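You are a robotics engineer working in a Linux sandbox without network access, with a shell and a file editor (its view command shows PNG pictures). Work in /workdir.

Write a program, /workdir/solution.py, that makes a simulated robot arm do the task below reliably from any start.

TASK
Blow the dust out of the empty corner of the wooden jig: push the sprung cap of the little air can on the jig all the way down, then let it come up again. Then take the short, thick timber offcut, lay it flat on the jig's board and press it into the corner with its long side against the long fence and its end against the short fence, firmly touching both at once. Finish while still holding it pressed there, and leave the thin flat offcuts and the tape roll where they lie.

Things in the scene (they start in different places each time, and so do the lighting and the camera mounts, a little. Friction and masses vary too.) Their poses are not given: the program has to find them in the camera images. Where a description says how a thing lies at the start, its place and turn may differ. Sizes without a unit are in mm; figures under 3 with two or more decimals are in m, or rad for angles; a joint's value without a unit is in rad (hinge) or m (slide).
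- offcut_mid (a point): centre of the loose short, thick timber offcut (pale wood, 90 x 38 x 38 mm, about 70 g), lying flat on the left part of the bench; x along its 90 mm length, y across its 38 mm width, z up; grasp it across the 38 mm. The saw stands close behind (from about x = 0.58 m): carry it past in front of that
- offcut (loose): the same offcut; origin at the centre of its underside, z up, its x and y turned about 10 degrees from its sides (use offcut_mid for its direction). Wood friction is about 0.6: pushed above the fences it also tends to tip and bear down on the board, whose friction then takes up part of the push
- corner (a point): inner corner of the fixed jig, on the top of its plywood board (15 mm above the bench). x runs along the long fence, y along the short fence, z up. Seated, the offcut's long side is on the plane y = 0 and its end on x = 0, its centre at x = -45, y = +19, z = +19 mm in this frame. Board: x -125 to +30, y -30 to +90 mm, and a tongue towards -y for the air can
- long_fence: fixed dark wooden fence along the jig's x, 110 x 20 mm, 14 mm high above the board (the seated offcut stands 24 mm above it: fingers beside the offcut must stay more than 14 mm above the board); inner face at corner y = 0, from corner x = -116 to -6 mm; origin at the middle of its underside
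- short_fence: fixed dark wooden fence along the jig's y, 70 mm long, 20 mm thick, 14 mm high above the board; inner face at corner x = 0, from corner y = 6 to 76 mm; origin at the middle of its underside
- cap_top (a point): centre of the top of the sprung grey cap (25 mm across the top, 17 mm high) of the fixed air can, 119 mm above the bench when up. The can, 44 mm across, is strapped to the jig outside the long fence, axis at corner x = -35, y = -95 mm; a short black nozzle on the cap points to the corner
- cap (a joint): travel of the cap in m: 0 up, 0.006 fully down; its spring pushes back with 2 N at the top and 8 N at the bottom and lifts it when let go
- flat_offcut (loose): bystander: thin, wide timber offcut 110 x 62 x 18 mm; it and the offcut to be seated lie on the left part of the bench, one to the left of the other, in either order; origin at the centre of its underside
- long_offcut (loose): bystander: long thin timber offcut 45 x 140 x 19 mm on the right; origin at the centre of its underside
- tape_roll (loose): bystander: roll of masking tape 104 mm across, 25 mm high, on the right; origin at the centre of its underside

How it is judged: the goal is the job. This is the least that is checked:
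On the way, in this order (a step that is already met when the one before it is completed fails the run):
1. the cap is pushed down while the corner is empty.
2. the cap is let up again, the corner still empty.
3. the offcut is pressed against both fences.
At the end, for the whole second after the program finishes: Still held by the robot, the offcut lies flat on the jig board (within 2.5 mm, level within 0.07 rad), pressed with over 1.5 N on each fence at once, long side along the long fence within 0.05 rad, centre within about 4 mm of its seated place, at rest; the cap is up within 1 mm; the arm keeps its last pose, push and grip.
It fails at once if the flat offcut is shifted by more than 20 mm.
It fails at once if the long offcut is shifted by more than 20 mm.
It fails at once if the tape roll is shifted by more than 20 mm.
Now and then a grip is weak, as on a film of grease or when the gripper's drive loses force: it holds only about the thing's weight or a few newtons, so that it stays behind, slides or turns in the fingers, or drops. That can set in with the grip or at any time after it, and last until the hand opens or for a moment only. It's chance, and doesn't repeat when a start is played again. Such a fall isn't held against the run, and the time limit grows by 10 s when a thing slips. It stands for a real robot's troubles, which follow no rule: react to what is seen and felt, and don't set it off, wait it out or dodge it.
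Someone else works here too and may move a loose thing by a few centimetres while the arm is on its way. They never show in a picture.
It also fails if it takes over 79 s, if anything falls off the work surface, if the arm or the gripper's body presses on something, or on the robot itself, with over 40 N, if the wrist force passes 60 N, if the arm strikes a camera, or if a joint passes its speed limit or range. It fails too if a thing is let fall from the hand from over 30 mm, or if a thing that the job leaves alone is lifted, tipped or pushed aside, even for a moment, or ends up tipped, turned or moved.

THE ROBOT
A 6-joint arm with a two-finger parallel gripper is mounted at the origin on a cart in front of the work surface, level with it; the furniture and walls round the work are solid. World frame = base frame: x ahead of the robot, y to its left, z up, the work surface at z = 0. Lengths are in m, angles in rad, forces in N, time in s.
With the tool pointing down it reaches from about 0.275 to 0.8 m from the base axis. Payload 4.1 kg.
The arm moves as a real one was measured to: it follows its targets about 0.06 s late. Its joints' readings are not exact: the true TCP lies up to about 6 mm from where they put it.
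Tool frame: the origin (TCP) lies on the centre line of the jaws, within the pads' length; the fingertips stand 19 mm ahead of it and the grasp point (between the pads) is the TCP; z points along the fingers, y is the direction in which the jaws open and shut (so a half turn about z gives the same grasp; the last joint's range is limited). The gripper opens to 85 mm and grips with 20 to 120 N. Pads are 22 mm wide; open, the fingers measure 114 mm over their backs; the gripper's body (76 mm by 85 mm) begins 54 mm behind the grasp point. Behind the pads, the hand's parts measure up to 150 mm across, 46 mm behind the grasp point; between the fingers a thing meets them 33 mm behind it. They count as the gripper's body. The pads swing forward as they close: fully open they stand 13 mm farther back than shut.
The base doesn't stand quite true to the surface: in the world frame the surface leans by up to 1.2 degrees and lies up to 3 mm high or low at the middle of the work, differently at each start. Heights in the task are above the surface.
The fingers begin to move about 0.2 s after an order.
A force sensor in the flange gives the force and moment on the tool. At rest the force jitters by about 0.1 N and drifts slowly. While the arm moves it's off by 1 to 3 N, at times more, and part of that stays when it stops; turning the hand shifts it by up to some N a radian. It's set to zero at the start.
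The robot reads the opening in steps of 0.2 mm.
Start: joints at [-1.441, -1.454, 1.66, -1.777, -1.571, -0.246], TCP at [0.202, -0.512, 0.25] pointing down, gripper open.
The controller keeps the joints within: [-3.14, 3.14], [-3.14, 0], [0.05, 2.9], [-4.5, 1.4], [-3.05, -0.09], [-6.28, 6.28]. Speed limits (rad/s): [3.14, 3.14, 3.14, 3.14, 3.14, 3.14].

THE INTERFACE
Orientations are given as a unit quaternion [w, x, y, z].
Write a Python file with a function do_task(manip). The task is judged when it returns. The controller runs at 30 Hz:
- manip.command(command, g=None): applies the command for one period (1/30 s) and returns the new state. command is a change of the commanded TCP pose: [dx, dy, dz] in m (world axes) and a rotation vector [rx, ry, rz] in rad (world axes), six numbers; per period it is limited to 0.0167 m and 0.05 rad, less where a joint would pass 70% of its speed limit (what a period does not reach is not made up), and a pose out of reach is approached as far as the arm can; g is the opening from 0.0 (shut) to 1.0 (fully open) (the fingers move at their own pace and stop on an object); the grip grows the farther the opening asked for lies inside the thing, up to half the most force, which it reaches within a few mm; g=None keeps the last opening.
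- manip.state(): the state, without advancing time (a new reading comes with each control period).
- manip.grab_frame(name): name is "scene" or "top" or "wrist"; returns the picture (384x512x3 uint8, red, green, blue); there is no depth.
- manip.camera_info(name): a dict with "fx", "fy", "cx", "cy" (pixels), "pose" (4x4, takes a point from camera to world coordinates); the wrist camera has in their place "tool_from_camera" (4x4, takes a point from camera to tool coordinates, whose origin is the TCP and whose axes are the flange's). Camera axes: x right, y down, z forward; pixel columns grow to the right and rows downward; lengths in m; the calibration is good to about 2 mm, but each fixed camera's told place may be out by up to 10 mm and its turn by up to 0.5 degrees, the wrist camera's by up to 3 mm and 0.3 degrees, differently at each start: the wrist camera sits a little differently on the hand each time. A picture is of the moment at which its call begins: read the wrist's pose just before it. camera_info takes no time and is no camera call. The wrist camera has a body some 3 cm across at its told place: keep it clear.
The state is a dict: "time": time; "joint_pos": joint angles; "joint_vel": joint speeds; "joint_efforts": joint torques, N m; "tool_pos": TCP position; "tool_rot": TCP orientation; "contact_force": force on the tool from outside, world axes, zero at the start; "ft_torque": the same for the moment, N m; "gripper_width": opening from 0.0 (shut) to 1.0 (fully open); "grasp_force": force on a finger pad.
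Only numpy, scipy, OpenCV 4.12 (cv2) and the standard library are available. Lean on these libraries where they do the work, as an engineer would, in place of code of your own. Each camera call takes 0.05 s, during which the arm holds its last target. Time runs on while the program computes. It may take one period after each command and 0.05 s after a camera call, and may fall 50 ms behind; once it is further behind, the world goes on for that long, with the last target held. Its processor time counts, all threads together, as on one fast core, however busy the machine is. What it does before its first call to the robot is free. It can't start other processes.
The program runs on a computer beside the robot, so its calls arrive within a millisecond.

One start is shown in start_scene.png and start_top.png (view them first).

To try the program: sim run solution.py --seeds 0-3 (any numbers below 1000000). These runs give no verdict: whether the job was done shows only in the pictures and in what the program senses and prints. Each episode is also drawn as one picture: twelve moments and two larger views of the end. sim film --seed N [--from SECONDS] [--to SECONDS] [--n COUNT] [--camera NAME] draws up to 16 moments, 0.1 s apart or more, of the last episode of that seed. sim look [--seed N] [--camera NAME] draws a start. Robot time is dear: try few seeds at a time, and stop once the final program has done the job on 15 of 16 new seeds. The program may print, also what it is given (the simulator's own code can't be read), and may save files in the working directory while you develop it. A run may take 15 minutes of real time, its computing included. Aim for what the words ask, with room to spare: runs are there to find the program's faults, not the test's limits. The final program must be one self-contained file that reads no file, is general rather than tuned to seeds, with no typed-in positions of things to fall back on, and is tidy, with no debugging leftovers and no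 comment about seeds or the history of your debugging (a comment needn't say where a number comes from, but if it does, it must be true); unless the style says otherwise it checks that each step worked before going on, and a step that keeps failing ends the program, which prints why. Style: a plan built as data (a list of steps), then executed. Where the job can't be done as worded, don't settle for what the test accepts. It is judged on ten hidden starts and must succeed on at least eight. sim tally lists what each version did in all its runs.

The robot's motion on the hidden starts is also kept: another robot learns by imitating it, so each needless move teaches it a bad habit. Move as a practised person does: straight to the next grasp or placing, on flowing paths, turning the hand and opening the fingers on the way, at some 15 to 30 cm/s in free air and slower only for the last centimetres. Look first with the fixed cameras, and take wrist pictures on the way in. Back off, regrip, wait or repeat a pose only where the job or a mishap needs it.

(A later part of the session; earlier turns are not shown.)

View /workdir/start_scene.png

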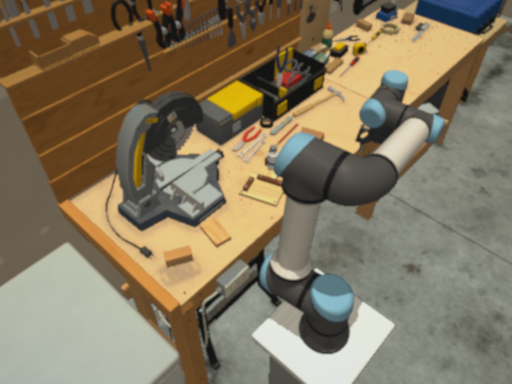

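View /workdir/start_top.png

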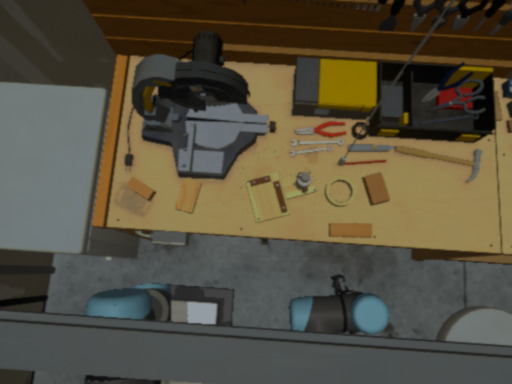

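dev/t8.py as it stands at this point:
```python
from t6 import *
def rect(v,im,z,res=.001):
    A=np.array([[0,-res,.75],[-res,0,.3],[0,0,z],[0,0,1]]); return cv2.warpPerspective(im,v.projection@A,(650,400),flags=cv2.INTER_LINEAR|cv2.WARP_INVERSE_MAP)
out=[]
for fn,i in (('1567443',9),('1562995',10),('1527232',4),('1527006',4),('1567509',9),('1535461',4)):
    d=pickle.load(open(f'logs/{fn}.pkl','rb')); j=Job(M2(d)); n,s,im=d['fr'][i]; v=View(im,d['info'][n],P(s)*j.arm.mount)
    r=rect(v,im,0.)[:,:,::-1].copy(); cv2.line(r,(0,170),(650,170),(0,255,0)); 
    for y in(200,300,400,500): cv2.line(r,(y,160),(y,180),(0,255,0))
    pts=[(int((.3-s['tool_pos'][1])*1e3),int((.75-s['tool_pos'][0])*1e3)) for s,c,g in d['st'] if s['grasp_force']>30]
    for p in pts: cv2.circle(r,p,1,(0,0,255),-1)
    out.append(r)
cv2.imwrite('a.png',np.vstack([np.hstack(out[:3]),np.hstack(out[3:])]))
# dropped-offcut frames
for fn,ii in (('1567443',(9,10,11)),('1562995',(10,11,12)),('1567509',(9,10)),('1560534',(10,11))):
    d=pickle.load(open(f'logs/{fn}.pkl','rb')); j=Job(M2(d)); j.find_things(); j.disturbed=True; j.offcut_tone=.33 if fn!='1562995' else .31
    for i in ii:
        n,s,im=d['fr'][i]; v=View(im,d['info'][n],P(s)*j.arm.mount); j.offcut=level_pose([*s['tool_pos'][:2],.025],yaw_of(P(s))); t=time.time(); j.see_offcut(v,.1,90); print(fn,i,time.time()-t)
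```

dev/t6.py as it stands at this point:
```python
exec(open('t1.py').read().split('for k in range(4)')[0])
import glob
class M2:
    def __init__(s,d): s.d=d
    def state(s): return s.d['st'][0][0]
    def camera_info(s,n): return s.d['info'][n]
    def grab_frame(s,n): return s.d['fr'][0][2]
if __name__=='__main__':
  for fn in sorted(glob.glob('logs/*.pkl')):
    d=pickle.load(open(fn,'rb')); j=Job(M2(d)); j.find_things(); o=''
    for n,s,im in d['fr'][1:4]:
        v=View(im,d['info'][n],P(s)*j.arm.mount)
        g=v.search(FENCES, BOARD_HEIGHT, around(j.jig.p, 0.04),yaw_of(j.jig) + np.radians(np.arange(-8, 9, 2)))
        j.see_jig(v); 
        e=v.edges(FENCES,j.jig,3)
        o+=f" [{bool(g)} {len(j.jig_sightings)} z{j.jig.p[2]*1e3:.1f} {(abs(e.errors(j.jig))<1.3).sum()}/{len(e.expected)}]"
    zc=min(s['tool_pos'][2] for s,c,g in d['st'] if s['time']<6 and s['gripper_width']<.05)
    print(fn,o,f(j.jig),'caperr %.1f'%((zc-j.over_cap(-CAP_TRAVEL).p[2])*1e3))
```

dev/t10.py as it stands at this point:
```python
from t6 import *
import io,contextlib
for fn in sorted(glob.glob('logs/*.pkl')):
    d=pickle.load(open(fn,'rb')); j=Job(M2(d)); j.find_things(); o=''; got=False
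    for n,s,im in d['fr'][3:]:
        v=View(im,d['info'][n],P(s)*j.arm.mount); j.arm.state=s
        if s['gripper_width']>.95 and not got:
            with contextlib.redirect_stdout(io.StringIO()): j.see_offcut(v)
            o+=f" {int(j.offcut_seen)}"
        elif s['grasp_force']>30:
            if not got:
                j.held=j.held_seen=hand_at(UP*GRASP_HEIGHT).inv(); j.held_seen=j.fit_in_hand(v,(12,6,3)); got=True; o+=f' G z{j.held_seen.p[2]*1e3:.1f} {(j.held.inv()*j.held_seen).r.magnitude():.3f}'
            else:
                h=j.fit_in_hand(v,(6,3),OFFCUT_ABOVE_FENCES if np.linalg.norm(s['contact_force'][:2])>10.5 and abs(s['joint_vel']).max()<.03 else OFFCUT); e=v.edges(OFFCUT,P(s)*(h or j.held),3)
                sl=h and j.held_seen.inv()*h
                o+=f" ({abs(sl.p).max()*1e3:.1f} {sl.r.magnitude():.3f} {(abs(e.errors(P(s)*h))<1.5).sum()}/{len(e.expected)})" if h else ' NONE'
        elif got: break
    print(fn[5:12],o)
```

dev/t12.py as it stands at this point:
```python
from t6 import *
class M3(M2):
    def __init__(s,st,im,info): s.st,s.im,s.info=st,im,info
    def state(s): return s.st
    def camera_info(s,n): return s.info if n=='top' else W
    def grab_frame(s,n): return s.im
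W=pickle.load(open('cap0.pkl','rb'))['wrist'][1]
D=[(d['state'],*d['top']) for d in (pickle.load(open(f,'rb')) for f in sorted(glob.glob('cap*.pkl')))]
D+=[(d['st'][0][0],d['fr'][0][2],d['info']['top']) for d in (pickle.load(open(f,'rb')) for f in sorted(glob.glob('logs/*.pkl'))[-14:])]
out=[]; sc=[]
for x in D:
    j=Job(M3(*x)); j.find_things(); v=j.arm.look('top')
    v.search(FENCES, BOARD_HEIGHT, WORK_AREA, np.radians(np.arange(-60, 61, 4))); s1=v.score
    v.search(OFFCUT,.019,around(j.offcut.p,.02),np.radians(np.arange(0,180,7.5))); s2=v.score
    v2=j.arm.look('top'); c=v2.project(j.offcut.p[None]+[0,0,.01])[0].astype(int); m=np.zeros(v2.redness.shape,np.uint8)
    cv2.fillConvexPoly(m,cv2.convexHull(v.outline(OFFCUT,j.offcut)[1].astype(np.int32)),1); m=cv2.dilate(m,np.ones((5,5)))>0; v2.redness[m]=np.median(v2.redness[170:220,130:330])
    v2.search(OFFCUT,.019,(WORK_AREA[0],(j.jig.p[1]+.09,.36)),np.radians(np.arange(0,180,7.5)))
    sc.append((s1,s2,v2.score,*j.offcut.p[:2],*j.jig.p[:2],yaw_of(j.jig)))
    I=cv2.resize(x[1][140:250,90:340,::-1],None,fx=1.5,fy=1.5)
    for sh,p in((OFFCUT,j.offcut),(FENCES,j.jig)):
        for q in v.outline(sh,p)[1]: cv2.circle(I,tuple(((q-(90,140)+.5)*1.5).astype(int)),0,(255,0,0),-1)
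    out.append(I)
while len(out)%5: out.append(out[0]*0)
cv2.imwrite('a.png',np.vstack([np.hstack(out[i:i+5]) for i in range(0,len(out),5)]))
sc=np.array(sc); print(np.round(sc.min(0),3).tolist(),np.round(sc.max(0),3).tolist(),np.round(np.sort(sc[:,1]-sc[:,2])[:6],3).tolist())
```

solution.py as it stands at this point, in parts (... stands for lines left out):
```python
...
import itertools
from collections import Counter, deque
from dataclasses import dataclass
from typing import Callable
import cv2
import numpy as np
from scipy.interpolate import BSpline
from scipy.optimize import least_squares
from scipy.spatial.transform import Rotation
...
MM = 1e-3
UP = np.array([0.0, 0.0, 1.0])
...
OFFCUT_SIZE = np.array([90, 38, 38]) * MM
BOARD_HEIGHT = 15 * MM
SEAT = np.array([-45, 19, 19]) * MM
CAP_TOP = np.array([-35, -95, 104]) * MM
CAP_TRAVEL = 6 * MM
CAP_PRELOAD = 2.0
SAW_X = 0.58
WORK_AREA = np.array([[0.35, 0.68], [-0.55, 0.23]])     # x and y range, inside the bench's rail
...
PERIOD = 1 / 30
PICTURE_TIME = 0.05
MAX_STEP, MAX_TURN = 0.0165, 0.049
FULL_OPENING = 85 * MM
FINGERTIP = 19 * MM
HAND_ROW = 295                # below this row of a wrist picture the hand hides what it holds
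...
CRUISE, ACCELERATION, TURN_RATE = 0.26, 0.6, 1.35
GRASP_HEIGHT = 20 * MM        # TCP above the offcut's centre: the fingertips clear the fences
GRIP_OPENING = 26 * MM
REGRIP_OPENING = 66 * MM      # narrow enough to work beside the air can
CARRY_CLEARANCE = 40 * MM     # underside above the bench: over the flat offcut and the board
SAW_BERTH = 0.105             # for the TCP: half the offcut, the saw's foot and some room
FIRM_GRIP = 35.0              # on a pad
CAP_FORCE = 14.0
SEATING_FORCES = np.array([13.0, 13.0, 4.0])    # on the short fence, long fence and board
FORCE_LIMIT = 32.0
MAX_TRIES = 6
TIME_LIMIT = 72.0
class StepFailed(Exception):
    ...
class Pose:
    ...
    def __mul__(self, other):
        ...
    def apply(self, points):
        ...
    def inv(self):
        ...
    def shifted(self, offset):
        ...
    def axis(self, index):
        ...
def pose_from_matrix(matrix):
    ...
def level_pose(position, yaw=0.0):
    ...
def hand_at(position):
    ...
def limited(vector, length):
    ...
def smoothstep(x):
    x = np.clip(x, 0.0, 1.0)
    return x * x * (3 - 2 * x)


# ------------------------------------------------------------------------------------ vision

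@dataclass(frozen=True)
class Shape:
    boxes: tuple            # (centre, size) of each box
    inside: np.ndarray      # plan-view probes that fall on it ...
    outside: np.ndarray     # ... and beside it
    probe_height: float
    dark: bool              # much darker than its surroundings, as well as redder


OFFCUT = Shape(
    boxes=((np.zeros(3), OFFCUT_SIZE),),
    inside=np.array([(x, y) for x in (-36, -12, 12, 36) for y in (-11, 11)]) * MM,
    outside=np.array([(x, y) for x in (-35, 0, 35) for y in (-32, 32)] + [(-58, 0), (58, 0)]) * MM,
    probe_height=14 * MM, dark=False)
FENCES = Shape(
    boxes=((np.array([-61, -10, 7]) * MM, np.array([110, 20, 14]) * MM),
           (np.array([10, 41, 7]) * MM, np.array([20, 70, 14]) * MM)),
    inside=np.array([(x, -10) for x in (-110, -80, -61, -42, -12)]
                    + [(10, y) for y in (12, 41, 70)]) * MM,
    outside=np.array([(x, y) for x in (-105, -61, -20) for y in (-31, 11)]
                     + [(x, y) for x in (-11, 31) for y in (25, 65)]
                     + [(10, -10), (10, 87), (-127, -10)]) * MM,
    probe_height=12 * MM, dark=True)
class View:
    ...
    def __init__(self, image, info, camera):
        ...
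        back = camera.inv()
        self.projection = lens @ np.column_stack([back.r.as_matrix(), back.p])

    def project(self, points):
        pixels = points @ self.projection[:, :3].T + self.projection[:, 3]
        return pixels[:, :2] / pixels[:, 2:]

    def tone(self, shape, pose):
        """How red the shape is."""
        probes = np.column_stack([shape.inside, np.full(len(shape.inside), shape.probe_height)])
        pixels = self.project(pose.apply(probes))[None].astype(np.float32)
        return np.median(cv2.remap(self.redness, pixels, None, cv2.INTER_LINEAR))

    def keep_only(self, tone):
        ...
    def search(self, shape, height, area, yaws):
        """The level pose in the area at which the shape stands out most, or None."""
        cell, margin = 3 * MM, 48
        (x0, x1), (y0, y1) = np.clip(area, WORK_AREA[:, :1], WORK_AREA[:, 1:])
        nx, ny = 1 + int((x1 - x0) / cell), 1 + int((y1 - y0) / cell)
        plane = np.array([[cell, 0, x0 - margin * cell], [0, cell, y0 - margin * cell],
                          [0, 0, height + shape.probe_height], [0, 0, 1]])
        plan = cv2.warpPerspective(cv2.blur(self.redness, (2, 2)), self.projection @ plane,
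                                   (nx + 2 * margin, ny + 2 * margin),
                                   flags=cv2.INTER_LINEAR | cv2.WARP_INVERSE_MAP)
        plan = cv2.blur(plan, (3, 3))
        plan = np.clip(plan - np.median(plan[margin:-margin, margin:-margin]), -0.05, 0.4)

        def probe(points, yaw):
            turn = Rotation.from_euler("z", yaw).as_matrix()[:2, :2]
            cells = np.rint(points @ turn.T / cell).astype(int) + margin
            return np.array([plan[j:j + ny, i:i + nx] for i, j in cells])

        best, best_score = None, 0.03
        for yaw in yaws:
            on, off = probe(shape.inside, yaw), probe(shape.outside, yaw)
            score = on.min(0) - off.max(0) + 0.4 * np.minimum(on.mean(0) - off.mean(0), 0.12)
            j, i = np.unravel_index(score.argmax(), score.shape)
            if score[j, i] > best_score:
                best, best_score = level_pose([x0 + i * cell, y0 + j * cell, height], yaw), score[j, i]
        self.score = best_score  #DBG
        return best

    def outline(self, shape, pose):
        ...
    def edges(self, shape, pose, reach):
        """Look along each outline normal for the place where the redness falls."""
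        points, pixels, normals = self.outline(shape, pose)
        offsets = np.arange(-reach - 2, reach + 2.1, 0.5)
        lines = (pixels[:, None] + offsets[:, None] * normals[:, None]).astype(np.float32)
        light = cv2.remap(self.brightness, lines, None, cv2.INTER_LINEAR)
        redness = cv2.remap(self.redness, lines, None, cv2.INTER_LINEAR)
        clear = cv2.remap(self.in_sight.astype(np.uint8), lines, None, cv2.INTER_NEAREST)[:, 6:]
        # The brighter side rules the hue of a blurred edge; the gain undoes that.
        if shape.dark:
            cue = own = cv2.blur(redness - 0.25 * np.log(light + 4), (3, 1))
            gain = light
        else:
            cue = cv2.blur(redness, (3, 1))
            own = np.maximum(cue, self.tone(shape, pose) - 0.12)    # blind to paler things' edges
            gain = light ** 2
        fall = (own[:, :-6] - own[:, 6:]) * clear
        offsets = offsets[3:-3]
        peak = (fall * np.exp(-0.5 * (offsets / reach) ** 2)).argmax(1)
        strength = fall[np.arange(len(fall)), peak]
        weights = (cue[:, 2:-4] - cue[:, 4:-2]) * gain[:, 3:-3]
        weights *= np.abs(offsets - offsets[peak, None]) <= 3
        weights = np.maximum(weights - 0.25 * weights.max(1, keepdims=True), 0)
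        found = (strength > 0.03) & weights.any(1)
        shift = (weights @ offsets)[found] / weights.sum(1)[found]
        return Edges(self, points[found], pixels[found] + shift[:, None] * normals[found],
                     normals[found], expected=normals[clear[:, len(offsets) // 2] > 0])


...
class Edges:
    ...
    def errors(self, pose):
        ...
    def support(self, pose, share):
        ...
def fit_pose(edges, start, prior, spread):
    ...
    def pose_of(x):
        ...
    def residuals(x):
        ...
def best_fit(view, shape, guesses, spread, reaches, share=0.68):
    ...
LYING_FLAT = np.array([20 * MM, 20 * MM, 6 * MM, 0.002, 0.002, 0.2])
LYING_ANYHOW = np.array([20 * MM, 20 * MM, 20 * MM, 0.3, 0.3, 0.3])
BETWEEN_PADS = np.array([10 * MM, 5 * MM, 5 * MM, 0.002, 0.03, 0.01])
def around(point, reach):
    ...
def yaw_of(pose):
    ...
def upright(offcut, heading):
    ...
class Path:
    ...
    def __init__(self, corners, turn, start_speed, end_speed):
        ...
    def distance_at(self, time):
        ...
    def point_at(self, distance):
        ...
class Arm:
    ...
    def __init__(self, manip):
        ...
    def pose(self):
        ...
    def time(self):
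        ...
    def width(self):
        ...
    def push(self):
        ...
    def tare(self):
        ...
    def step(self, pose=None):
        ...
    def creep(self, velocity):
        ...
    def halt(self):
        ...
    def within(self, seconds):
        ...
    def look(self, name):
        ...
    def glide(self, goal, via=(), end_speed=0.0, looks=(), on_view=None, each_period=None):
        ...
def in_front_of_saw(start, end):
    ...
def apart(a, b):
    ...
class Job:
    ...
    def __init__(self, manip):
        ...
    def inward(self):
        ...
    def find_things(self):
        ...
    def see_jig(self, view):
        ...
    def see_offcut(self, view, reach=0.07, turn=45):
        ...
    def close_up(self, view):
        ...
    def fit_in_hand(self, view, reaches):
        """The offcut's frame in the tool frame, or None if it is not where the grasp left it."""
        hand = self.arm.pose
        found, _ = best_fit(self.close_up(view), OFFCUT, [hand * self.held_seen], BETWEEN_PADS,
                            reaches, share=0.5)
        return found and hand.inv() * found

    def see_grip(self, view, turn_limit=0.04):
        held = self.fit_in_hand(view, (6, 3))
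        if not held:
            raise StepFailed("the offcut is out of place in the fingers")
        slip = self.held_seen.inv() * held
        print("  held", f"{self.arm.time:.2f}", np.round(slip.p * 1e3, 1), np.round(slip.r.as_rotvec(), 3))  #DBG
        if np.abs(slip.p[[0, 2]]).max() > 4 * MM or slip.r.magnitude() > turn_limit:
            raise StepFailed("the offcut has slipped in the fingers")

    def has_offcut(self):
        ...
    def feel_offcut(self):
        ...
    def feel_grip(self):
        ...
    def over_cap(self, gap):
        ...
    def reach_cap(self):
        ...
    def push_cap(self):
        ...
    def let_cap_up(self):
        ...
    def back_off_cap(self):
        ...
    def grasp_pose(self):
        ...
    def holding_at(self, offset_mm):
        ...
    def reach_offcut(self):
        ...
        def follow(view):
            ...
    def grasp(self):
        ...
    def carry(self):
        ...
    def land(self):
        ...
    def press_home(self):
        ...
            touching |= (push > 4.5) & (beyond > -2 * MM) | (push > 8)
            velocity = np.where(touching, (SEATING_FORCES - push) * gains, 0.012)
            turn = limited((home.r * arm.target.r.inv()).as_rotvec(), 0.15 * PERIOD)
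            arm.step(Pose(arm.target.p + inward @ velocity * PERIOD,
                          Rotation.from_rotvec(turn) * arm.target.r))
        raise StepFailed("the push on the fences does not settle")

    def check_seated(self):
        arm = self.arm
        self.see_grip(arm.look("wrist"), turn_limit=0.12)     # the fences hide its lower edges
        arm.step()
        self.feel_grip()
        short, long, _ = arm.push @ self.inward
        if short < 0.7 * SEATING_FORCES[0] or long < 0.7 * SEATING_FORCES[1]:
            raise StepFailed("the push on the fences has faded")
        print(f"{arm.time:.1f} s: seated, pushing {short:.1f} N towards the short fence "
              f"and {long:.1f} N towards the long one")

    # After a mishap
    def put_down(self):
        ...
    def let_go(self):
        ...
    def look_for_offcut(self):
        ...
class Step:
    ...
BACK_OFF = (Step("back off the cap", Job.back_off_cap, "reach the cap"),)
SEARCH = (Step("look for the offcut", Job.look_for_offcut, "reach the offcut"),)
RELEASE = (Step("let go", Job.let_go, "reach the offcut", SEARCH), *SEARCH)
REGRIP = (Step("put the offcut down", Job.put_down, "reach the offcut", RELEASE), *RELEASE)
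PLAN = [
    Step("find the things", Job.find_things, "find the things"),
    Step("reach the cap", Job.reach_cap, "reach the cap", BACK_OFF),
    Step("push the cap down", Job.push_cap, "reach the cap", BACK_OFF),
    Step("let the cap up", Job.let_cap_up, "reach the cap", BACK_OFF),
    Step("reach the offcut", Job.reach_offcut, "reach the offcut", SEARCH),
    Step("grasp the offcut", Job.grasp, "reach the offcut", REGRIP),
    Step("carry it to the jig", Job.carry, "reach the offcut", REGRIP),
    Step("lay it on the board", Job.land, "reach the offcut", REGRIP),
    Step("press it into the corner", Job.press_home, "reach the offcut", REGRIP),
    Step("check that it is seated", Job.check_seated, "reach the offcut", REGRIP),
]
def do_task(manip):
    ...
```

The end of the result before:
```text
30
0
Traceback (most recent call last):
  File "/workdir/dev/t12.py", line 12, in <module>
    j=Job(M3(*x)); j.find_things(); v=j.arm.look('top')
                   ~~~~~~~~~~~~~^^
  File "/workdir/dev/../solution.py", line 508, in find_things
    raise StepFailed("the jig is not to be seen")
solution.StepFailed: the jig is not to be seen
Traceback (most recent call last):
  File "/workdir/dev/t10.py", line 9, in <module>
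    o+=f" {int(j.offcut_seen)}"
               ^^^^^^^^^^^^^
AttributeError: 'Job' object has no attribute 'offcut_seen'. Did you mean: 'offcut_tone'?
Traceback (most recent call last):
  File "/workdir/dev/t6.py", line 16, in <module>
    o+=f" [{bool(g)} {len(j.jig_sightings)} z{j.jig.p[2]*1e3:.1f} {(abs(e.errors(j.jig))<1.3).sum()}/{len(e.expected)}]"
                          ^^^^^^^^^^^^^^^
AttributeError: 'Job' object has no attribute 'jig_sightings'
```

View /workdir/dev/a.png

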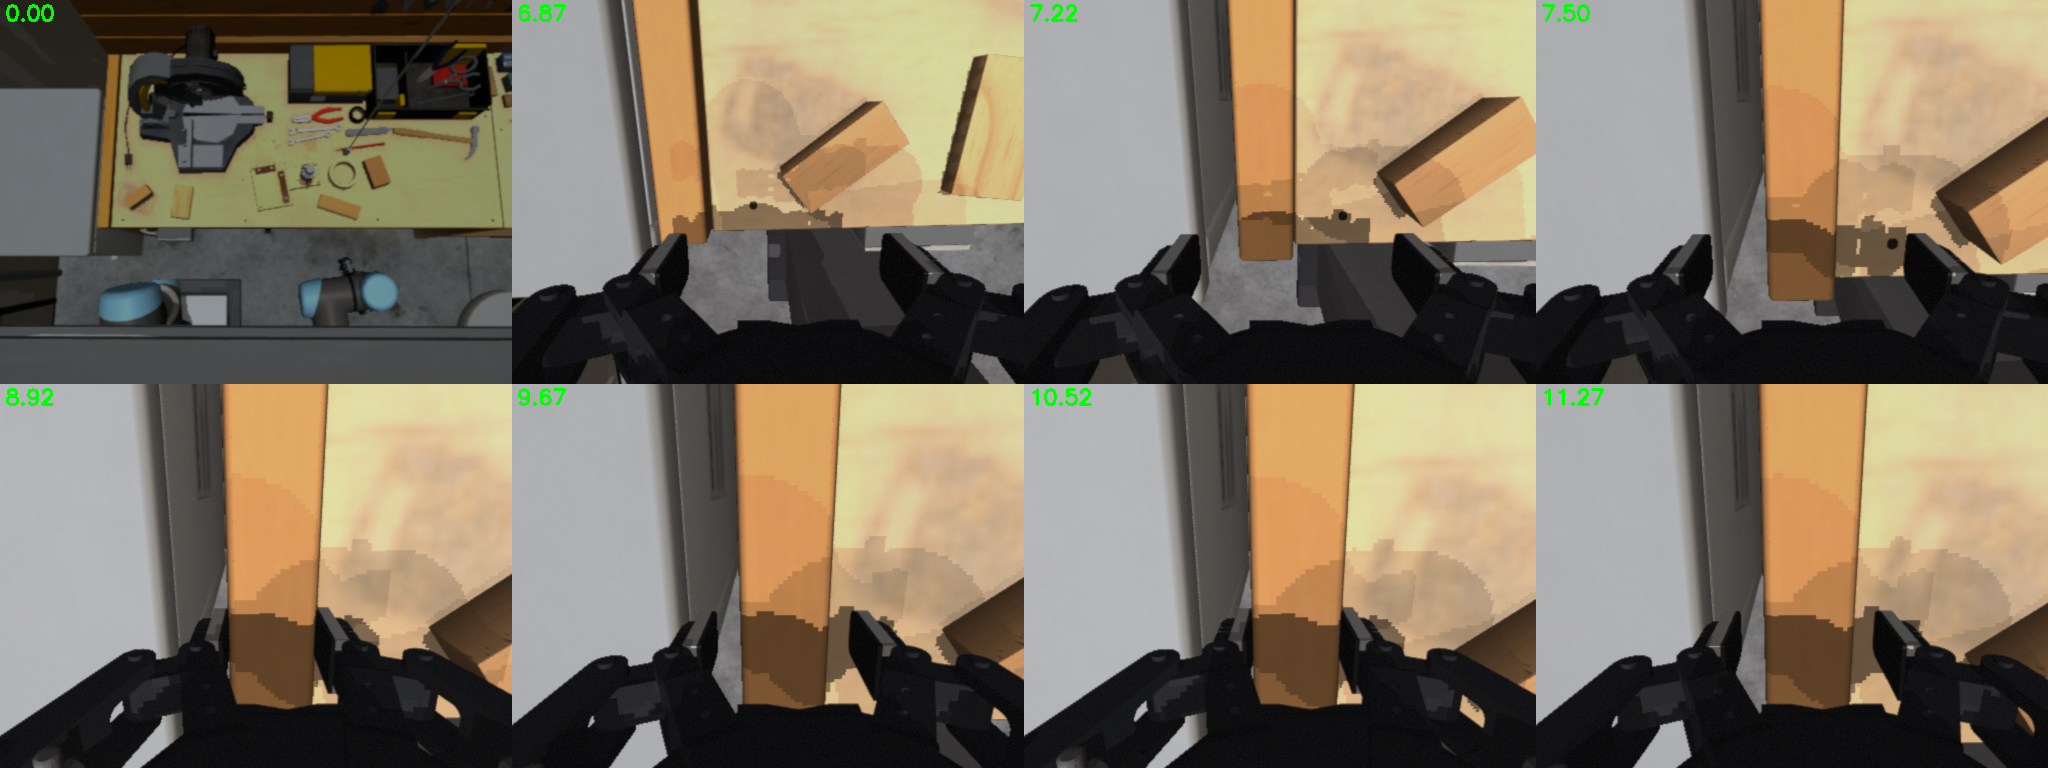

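```bash
cd /workdir; python3 - <<'E'
s=open('solution.py').read()
def rep(a,b):
    global s
    assert a in s,a
    s=s.replace(a,b)
rep("score = on.min(0) - off.max(0) + 0.4 * np.minimum(on.mean(0) - off.mean(0), 0.12)","score = on.min(0) - off.max(0) + np.minimum(on.mean(0) - off.mean(0), shape.leniency)")
rep("    dark: bool ","    leniency: float         # how far contrast on the whole may make up for a failing probe\n    dark: bool ")
rep("probe_height=14 * MM, dark","probe_height=14 * MM, leniency=0.05, dark")
rep("probe_height=12 * MM, dark","probe_height=12 * MM, leniency=0.4, dark")
open('solution.py','w').write(s)
E
cd dev; sed -i 's/j.see_offcut(v)$/ok=j.see_offcut(v)/; s/int(j.offcut_seen)/int(ok)/; s/,OFFCUT_ABOVE_FENCES if.*else OFFCUT)/)/' t10.py; python3 t12.py; python3 t10.py; python3 t8.py | grep see; python3 - <<'E'
from t6 import *
import io,contextlib
bad=0;n_=0
for fn in sorted(glob.glob('logs/*.pkl')):
    d=pickle.load(open(fn,'rb')); j=Job(M2(d)); j.find_things()
    for n,s,im in d['fr'][1:4]:
        b=io.StringIO()
        with contextlib.redirect_stdout(b): j.see_jig(View(im,d['info'][n],P(s)*j.arm.mount))
        n_+=1
        if 'None' in b.getvalue(): print(fn,s['time'])
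print(n_)
E
```

View /workdir/dev/a.png

```text
[0.072, 0.071, 0.05, 0.413, -0.151, 0.503, -0.352, -0.07] [0.547, 0.099, 0.094, 0.581, 0.155, 0.614, -0.181, 0.489] [-0.011, 0.0, 0.001, 0.004, 0.007, 0.007]
1496738  1 1 1 G z18.9 0.013 (0.1 0.006 66/52) (1.2 0.029 57/51) (1.6 0.033 58/50)
1527006  1 1 1 G z21.8 0.007 (0.1 0.004 56/50) (0.3 0.003 53/49) (0.4 0.004 55/49) (1.1 0.028 55/49) (1.0 0.026 53/49)
1527232  1 1 1 G z21.3 0.007 (0.4 0.005 67/52) (0.1 0.001 62/52) (0.2 0.003 59/52) (1.4 0.038 52/49) (1.5 0.041 53/49)
1527753  1 1 1 G z20.4 0.001 (0.2 0.002 61/53) (0.4 0.005 65/54) (0.2 0.011 64/54) (1.1 0.007 48/52)
1535461  1 1 1 G z19.4 0.002 (0.1 0.003 55/50) (0.1 0.004 55/51) (0.2 0.006 56/52) (1.0 0.048 46/51) (0.9 0.044 49/50)
1535463  1 1 1 G z19.2 0.018 (0.1 0.004 52/50) (0.0 0.003 50/50) (0.2 0.003 54/51) (1.5 0.056 48/50) (1.5 0.050 44/50)
1536823  1 1 1 G z22.7 0.001 (0.3 0.003 56/54) (0.4 0.014 59/54) (0.2 0.001 55/55) (0.4 0.011 56/53) (0.7 0.011 53/52)
1537820  1 1 1 G z22.4 0.011 (0.1 0.001 68/53) (0.0 0.000 69/53) (0.1 0.001 66/53) (0.9 0.039 54/49) (0.8 0.038 55/48)
1537861  1 1 1 G z25.8 0.017 (0.2 0.002 61/54) (0.2 0.003 64/55) (0.3 0.001 66/54) (1.1 0.040 50/51) (1.0 0.033 51/52)
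1539858  1 1 1 G z22.1 0.003
1560534  1 1 1 G z20.2 0.016 (0.2 0.002 60/52) (0.1 0.002 65/51)
1562995  1 1 1 G z21.3 0.005 (0.2 0.005 58/53) (0.6 0.008 55/54)
1567443  1 1 1 G z22.5 0.011 (0.1 0.000 69/53)
1567509  1 1 1 G z19.9 0.019 (0.2 0.004 52/50)
1589022  1 1 1 G z22.1 0.018 (0.2 0.009 64/59) (0.5 0.006 63/62)
1589213  1 1 1 G z22.1 0.026 (0.2 0.010 59/49) (0.1 0.001 57/50)
1589661  1 1 1 G z21.3 0.018
1594963  1 1 1 G z18.3 0.006 (0.4 0.012 58/52)
1609907  1 1 1 G z19.3 0.018 (0.2 0.001 56/50) (0.0 0.002 57/50) (0.4 0.005 61/50) (1.2 0.044 50/48) (1.3 0.046 53/48)
1610061  1 1 1 G z19.6 0.023 (0.0 0.000 62/50) (0.1 0.006 67/50) (0.2 0.003 66/50) (1.1 0.034 59/51) (1.0 0.035 56/51)
1610131  1 1 1 G z18.8 0.027 (0.1 0.004 68/51) (0.0 0.009 63/51) (0.3 0.005 69/51) (1.3 0.021 59/52) (0.8 0.015 54/51)
1610155  1 1 1 G z22.1 0.007 (0.1 0.000 59/52) (0.2 0.000 59/52) (0.3 0.005 57/54) (1.0 0.008 52/53) (0.8 0.010 53/52)
1612834  1 1 1 G z25.1 0.015 (0.1 0.001 58/51) (0.1 0.005 56/51) (0.4 0.011 64/52) (1.5 0.039 50/50) (1.4 0.037 52/50)
1613360  1 1 1 G z23.4 0.008 (0.0 0.001 67/52) (0.4 0.006 70/53) (0.2 0.011 70/60) NONE
1627181  1 1 1 G z22.3 0.001
1631688  1 1 0 G z21.7 0.023
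1631959  0 1 1 G z21.7 0.025 (0.1 0.009 70/52) (0.1 0.005 67/52)
1632181  1 1 1 G z22.7 0.003 (0.0 0.001 66/54) (0.2 0.003 59/54)
  see 0.08 True True [ 501.9 -117.6   19.3] [0.  0.  0.2]
  see 0.08 True True [ 501.8 -117.6   19.3] [0.  0.  0.2]
  see 0.08 True True [ 501.8 -117.6   19.8] [0.  0.  0.2]
  see 0.08 True True [ 499.2 -197.7   15.1] [0.  0.  0.3]
  see 0.08 True True [ 500.5 -198.4   16.8] [-0.   0.   0.3]
  see 0.08 True True [ 501.1 -198.6   17.6] [0.  0.  0.3]
  see 0.08 True True [478.8 -51.7  41.5] [ 0.  -0.   0.3]
  see 0.08 True True [478.8 -51.8  41.3] [ 0.  -0.   0.3]
  see 0.08 True True [ 504.2 -271.6   36.5] [ 0.  -0.  -0.1]
  see 0.08 True True [ 504.1 -271.5   36.5] [ 0.  -0.  -0.1]
logs/1610061.pkl 1.6167
84
```

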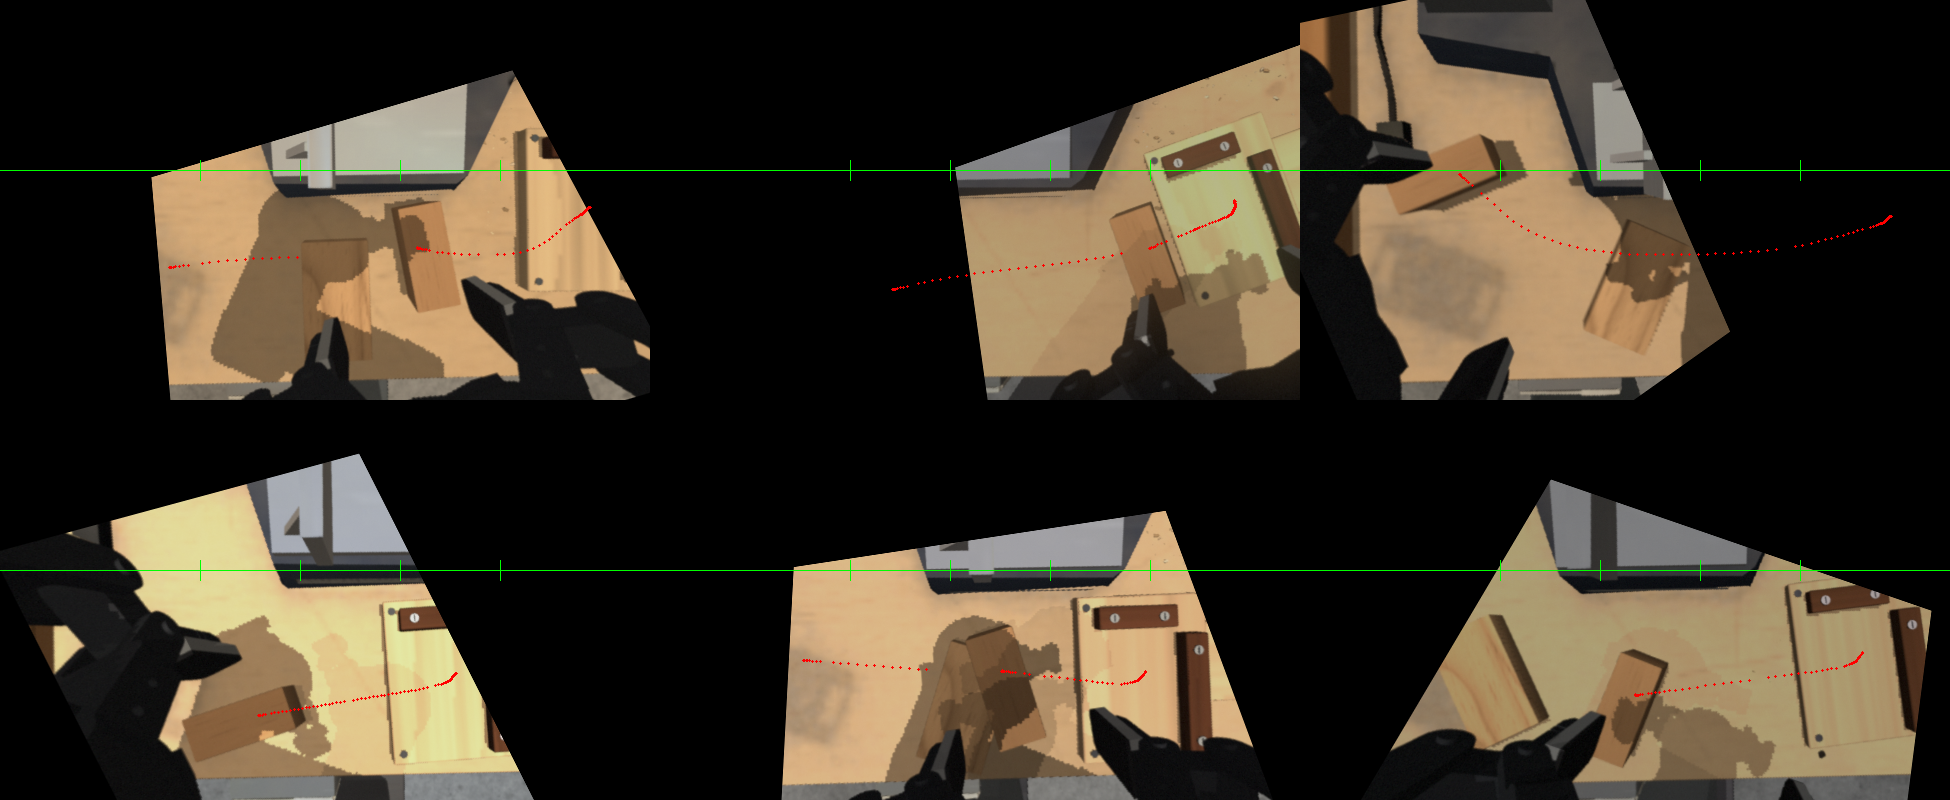

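```bash
cd /workdir; python3 - <<'E'
s=open('solution.py').read()
def rep(a,b):
    global s
    assert a in s,a
    s=s.replace(a,b)
rep("def see_grip(self, view, turn_limit=0.04):","def see_grip(self, view):")
rep("> turn_limit","> 0.04")
a=s.index("    def check_seated"); b=s.index("        short, long, _")
s=s[:a]+'''    def check_seated(self):
        """With the arm no longer correcting it, the push must stay and the grip hold."""
        arm = self.arm
        for _ in range(4):
            arm.step()
            self.feel_grip()
'''+s[b:]
open('solution.py','w').write(s)
E
cd dev; sed -i "s/v.search(OFFCUT,.019,around(j.offcut.p,.02)/v.search(OFFCUT,.019,(WORK_AREA[0],(j.jig.p[1]+.09,.36))/; s/    v2.search(OFFCUT/    ru=v2.search(OFFCUT/; s/(FENCES,j.jig)):/(FENCES,j.jig))+(((OFFCUT,ru),) if ru and v2.score>s2-.04 else ()):/; s/0,(255,0,0),-1)/0,(0,0,255) if p is ru else (255,0,0),-1)/" t12.py; python3 t12.py
```

View /workdir/dev/a.png

```text
[0.072, 0.151, 0.05, 0.413, -0.151, 0.503, -0.352, -0.07] [0.547, 0.317, 0.094, 0.581, 0.155, 0.614, -0.181, 0.489] [0.068, 0.07, 0.073, 0.075, 0.077, 0.079]
```

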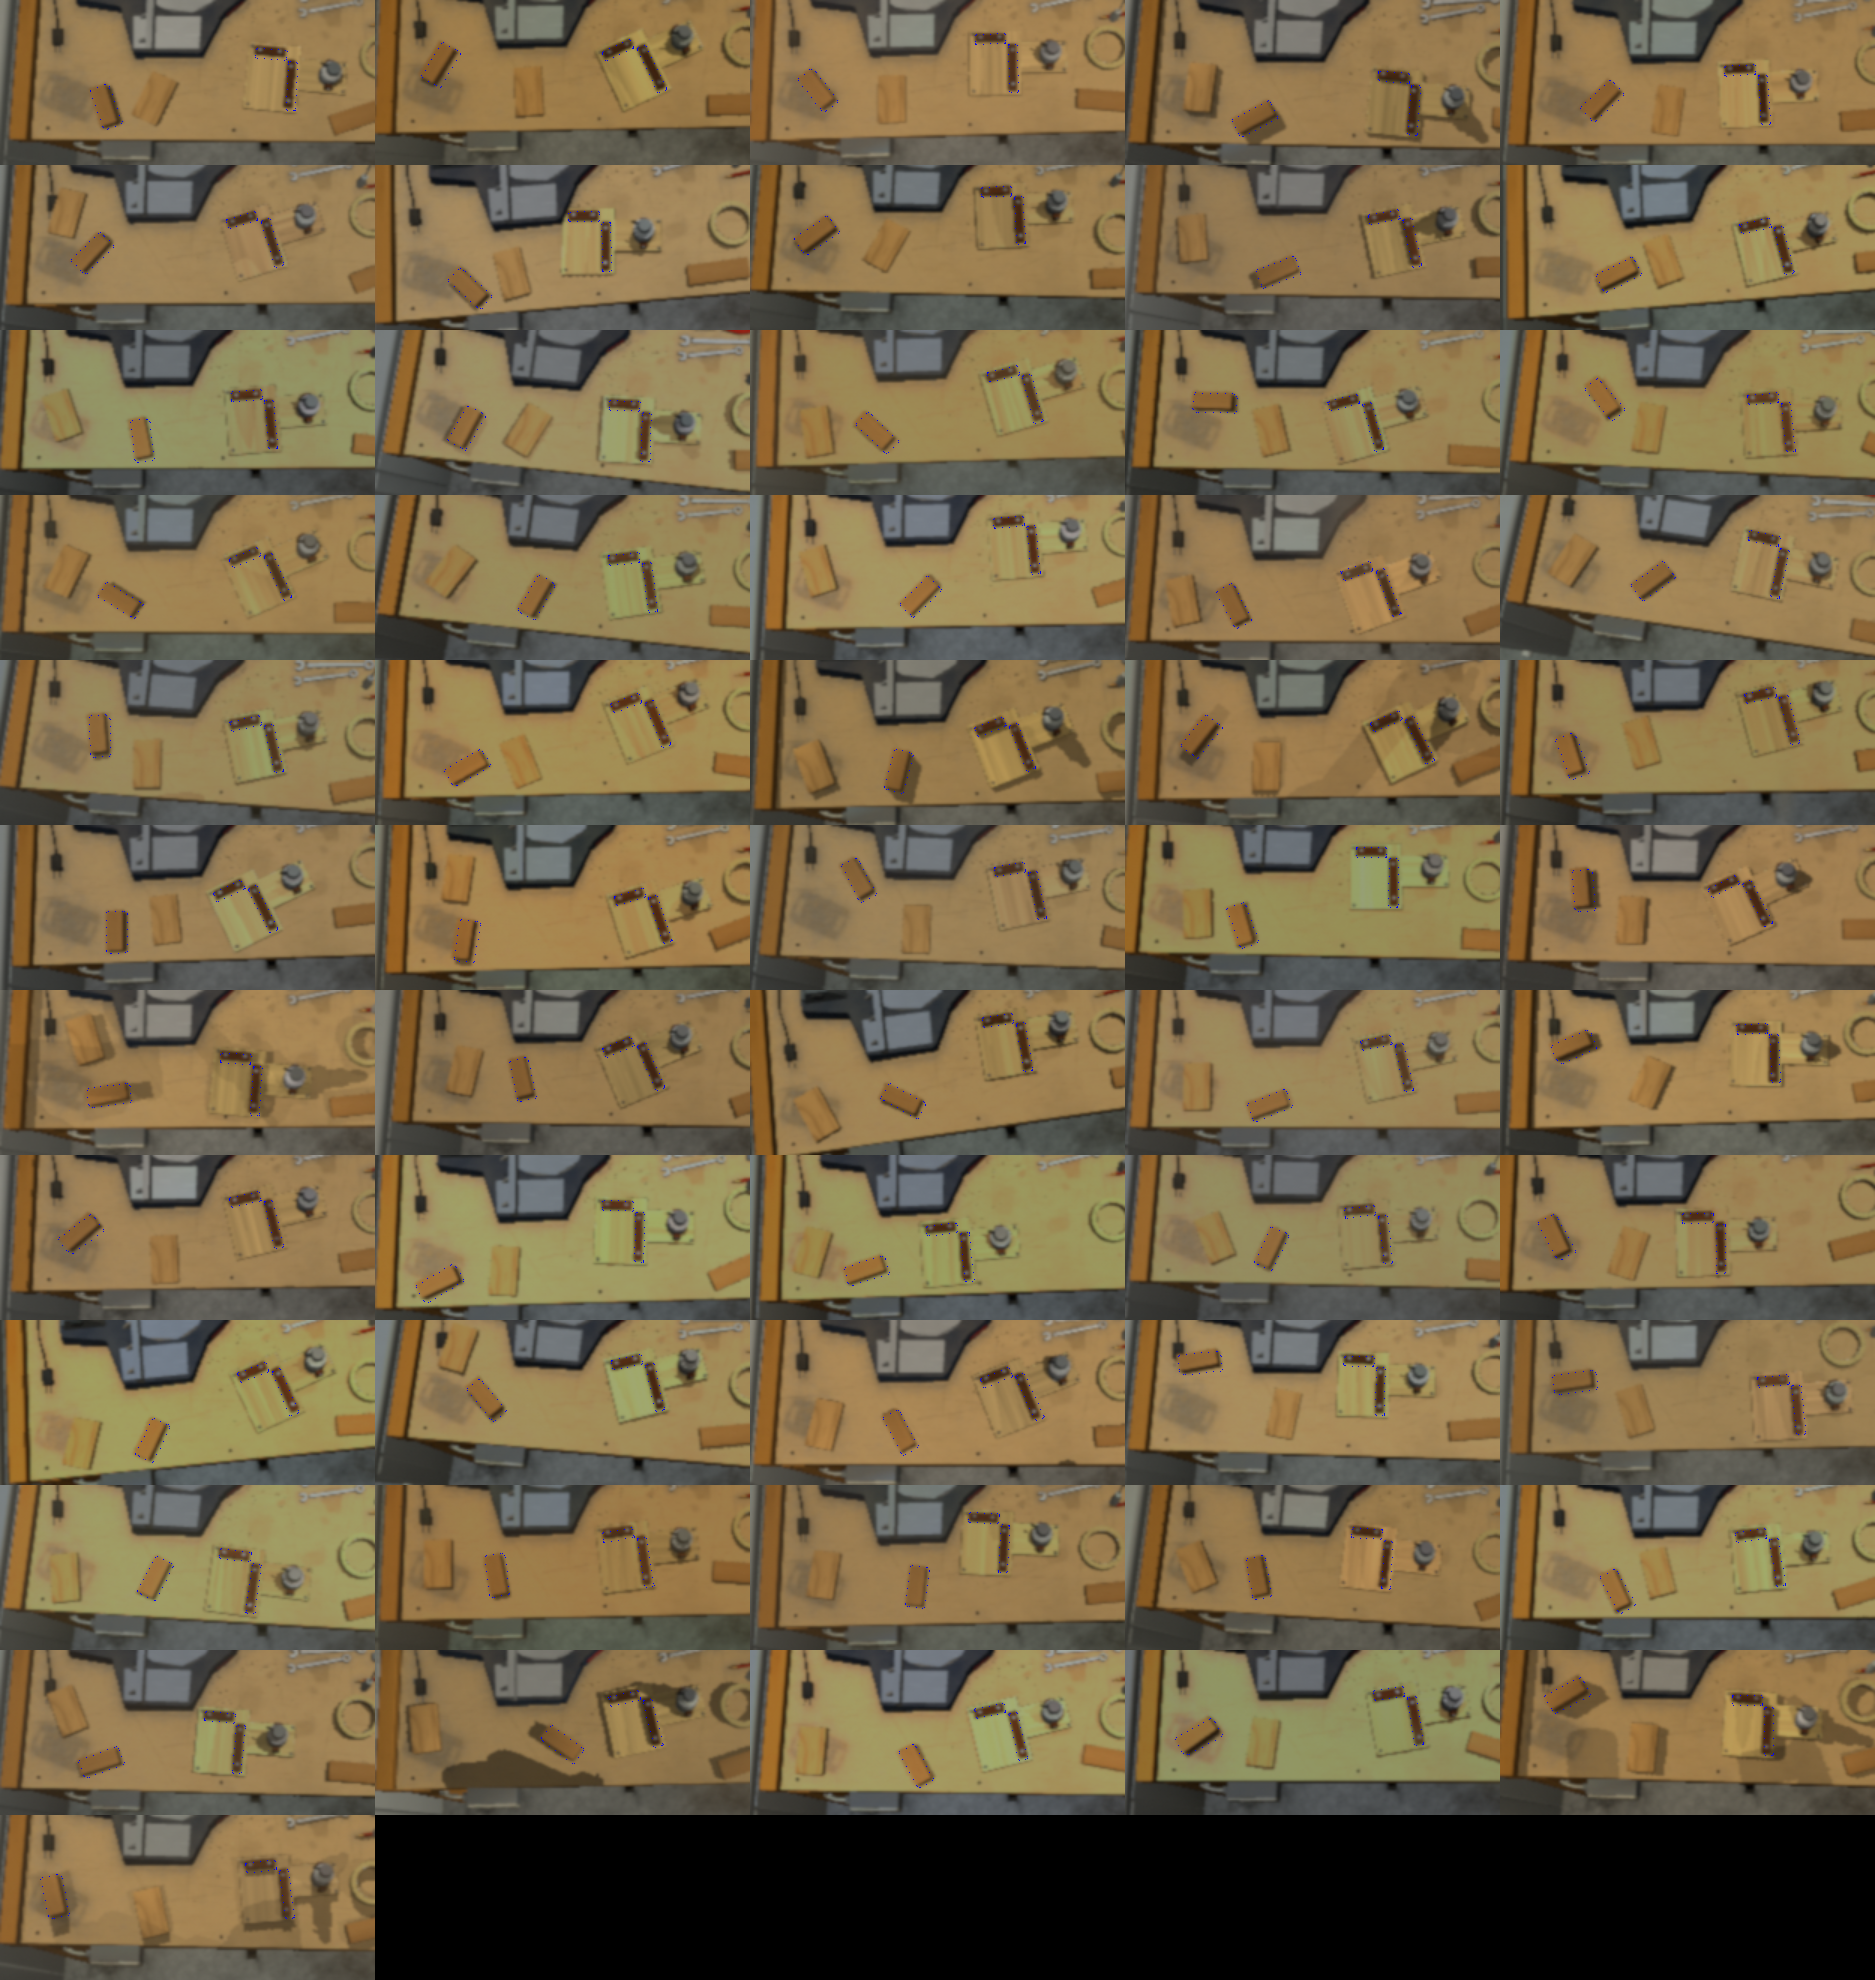

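```bash
cd /workdir; python3 - <<'E'
s=open('solution.py').read()
a='''np.array([(x, -10) for x in (-110, -80, -61, -42, -12)]
                    + [(10, y) for y in (12, 41, 70)]) * MM,'''
assert a in s
s=s.replace(a,'''np.array([(x, -10) for x in (-86, -70, -52, -36)]      # between the screws
                    + [(10, y) for y in (36, 41, 46)]) * MM,''')
open('solution.py','w').write(s)
E
cd dev; cat >> t12.py <<'E'
r=[]
for x in D:
    j=Job(M3(*x)); j.find_things(); v=j.arm.look('top'); ys=np.radians(np.arange(-60, 61, 4)); v.search(FENCES, BOARD_HEIGHT, WORK_AREA, ys); s1=v.score
    m=np.zeros(v.redness.shape,np.uint8); cv2.fillConvexPoly(m,cv2.convexHull(v.outline(FENCES,j.jig)[1].astype(np.int32)),1); v.redness[cv2.dilate(m,np.ones((5,5)))>0]=np.median(v.redness[170:220,130:330])
    v.search(FENCES, BOARD_HEIGHT, WORK_AREA, ys); r.append((s1,v.score))
r=np.array(r); print(r.min(0).tolist(),r.max(0).tolist(),(r[:,0]-r[:,1]).min())
import io,contextlib
E_=[]
for fn in sorted(glob.glob('logs/*.pkl')):
    d=pickle.load(open(fn,'rb')); j=Job(M2(d)); j.find_things(); j0=j.jig
    for n,s,im in d['fr'][1:4]:
        b=io.StringIO()
        with contextlib.redirect_stdout(b): j.see_jig(View(im,d['info'][n],P(s)*j.arm.mount))
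        if 'None' in b.getvalue(): print(fn,s['time'])
    E_.append([*(j.jig.p-j0.p)[:2]*1e3,np.degrees(yaw_of(j.jig)-yaw_of(j0))])
print(np.abs(E_).max(0))
E
python3 t12.py
```

```text
[0.172, 0.151, 0.05, 0.413, -0.151, 0.506, -0.349, -0.07] [0.807, 0.317, 0.094, 0.581, 0.155, 0.614, -0.178, 0.489] [0.068, 0.07, 0.073, 0.075, 0.077, 0.079]
[0.17187683284282684, 0.08144527673721313] [0.8069480061531067, 0.2149663269519806] 0.04181014
logs/1610061.pkl 1.6167
[15.7 16.3  3.8]
```

```bash
cd /workdir; python3 - <<'E'
s=open('solution.py').read()
def rep(a,b):
    global s
    assert a in s,a
    s=s.replace(a,b)
rep("cv2.blur(self.redness, (2, 2)), self.projection @ plane,","self.cue(shape), self.projection @ plane,")
rep("-0.05, 0.4)","-0.05, 0.5)")
rep("    def tone(self, shape, pose):",'''    def cue(self, shape):
        """A picture in which the shape is brighter than its surroundings."""
        return self.redness - 0.25 * np.log(self.brightness + 4) if shape.dark else self.redness

    def tone(self, shape, pose):''')
a=s.index("        redness = cv2.remap(self.redness, lines"); b=s.index("        fall = (own")
s=s[:a]+'''        cue = own = cv2.blur(cv2.remap(self.cue(shape), lines, None, cv2.INTER_LINEAR), (3, 1))
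        clear = cv2.remap(self.in_sight.astype(np.uint8), lines, None, cv2.INTER_NEAREST)[:, 6:]
        if not shape.dark:      # be blind to the edges of paler things
            own = np.maximum(cue, self.tone(shape, pose) - 0.12)
'''+s[b:]
rep("        weights = (cue[:, 2:-4] - cue[:, 4:-2]) * gain[:, 3:-3]","        # The brighter side rules the hue of a blurred edge; weighting by the light undoes that.\n        weights = (cue[:, 2:-4] - cue[:, 4:-2]) * light[:, 3:-3] ** (1 if shape.dark else 2)")
rep("leniency=0.4","leniency=0.5")
open('solution.py','w').write(s)
E
cd dev; sed -i 's/v.redness\[cv2.dilate(m,np.ones((5,5)))>0\]=np.median(v.redness\[170:220,130:330\])/&; v.brightness[cv2.dilate(m,np.ones((5,5)))>0]=np.median(v.brightness[170:220,130:330])/' t12.py; python3 t12.py; python3 t10.py | cut -c1-20 | tr '\n' ' '
```

```text
[0.56, 0.152, 0.05, 0.413, -0.151, 0.509, -0.352, -0.14] [1.042, 0.323, 0.089, 0.584, 0.155, 0.617, -0.178, 0.489] [0.067, 0.068, 0.079, 0.082, 0.083, 0.085]
[0.5595167875289917, 0.12339551746845245] [1.04182767868042, 0.34665748476982117] 0.38285142
logs/1610061.pkl 1.6167
[14.9 14.6  6. ]
1496738  1 1 1 G z18 1527006  1 1 1 G z21 1527232  1 1 1 G z21 1527753  1 1 1 G z20 1535461  1 1 1 G z19 1535463  1 1 1 G z19 1536823  1 1 1 G z22 1537820  1 1 1 G z22 1537861  1 1 1 G z25 1539858  1 1 1 G z22 1560534  1 1 1 G z20 1562995  1 1 1 G z21 1567443  1 1 1 G z22 1567509  1 1 1 G z19 1589022  1 1 1 G z22 1589213  1 1 1 G z22 1589661  1 1 1 G z21 1594963  1 1 1 G z18 1609907  1 1 1 G z19 1610061  1 1 1 G z19 1610131  1 1 1 G z18 1610155  1 1 1 G z22 1612834  1 1 1 G z25 1613360  1 1 1 G z23 1627181  1 1 1 G z22 1631688  1 1 0 G z21 1631959  0 1 1 G z21 1632181  1 1 1 G z22
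```

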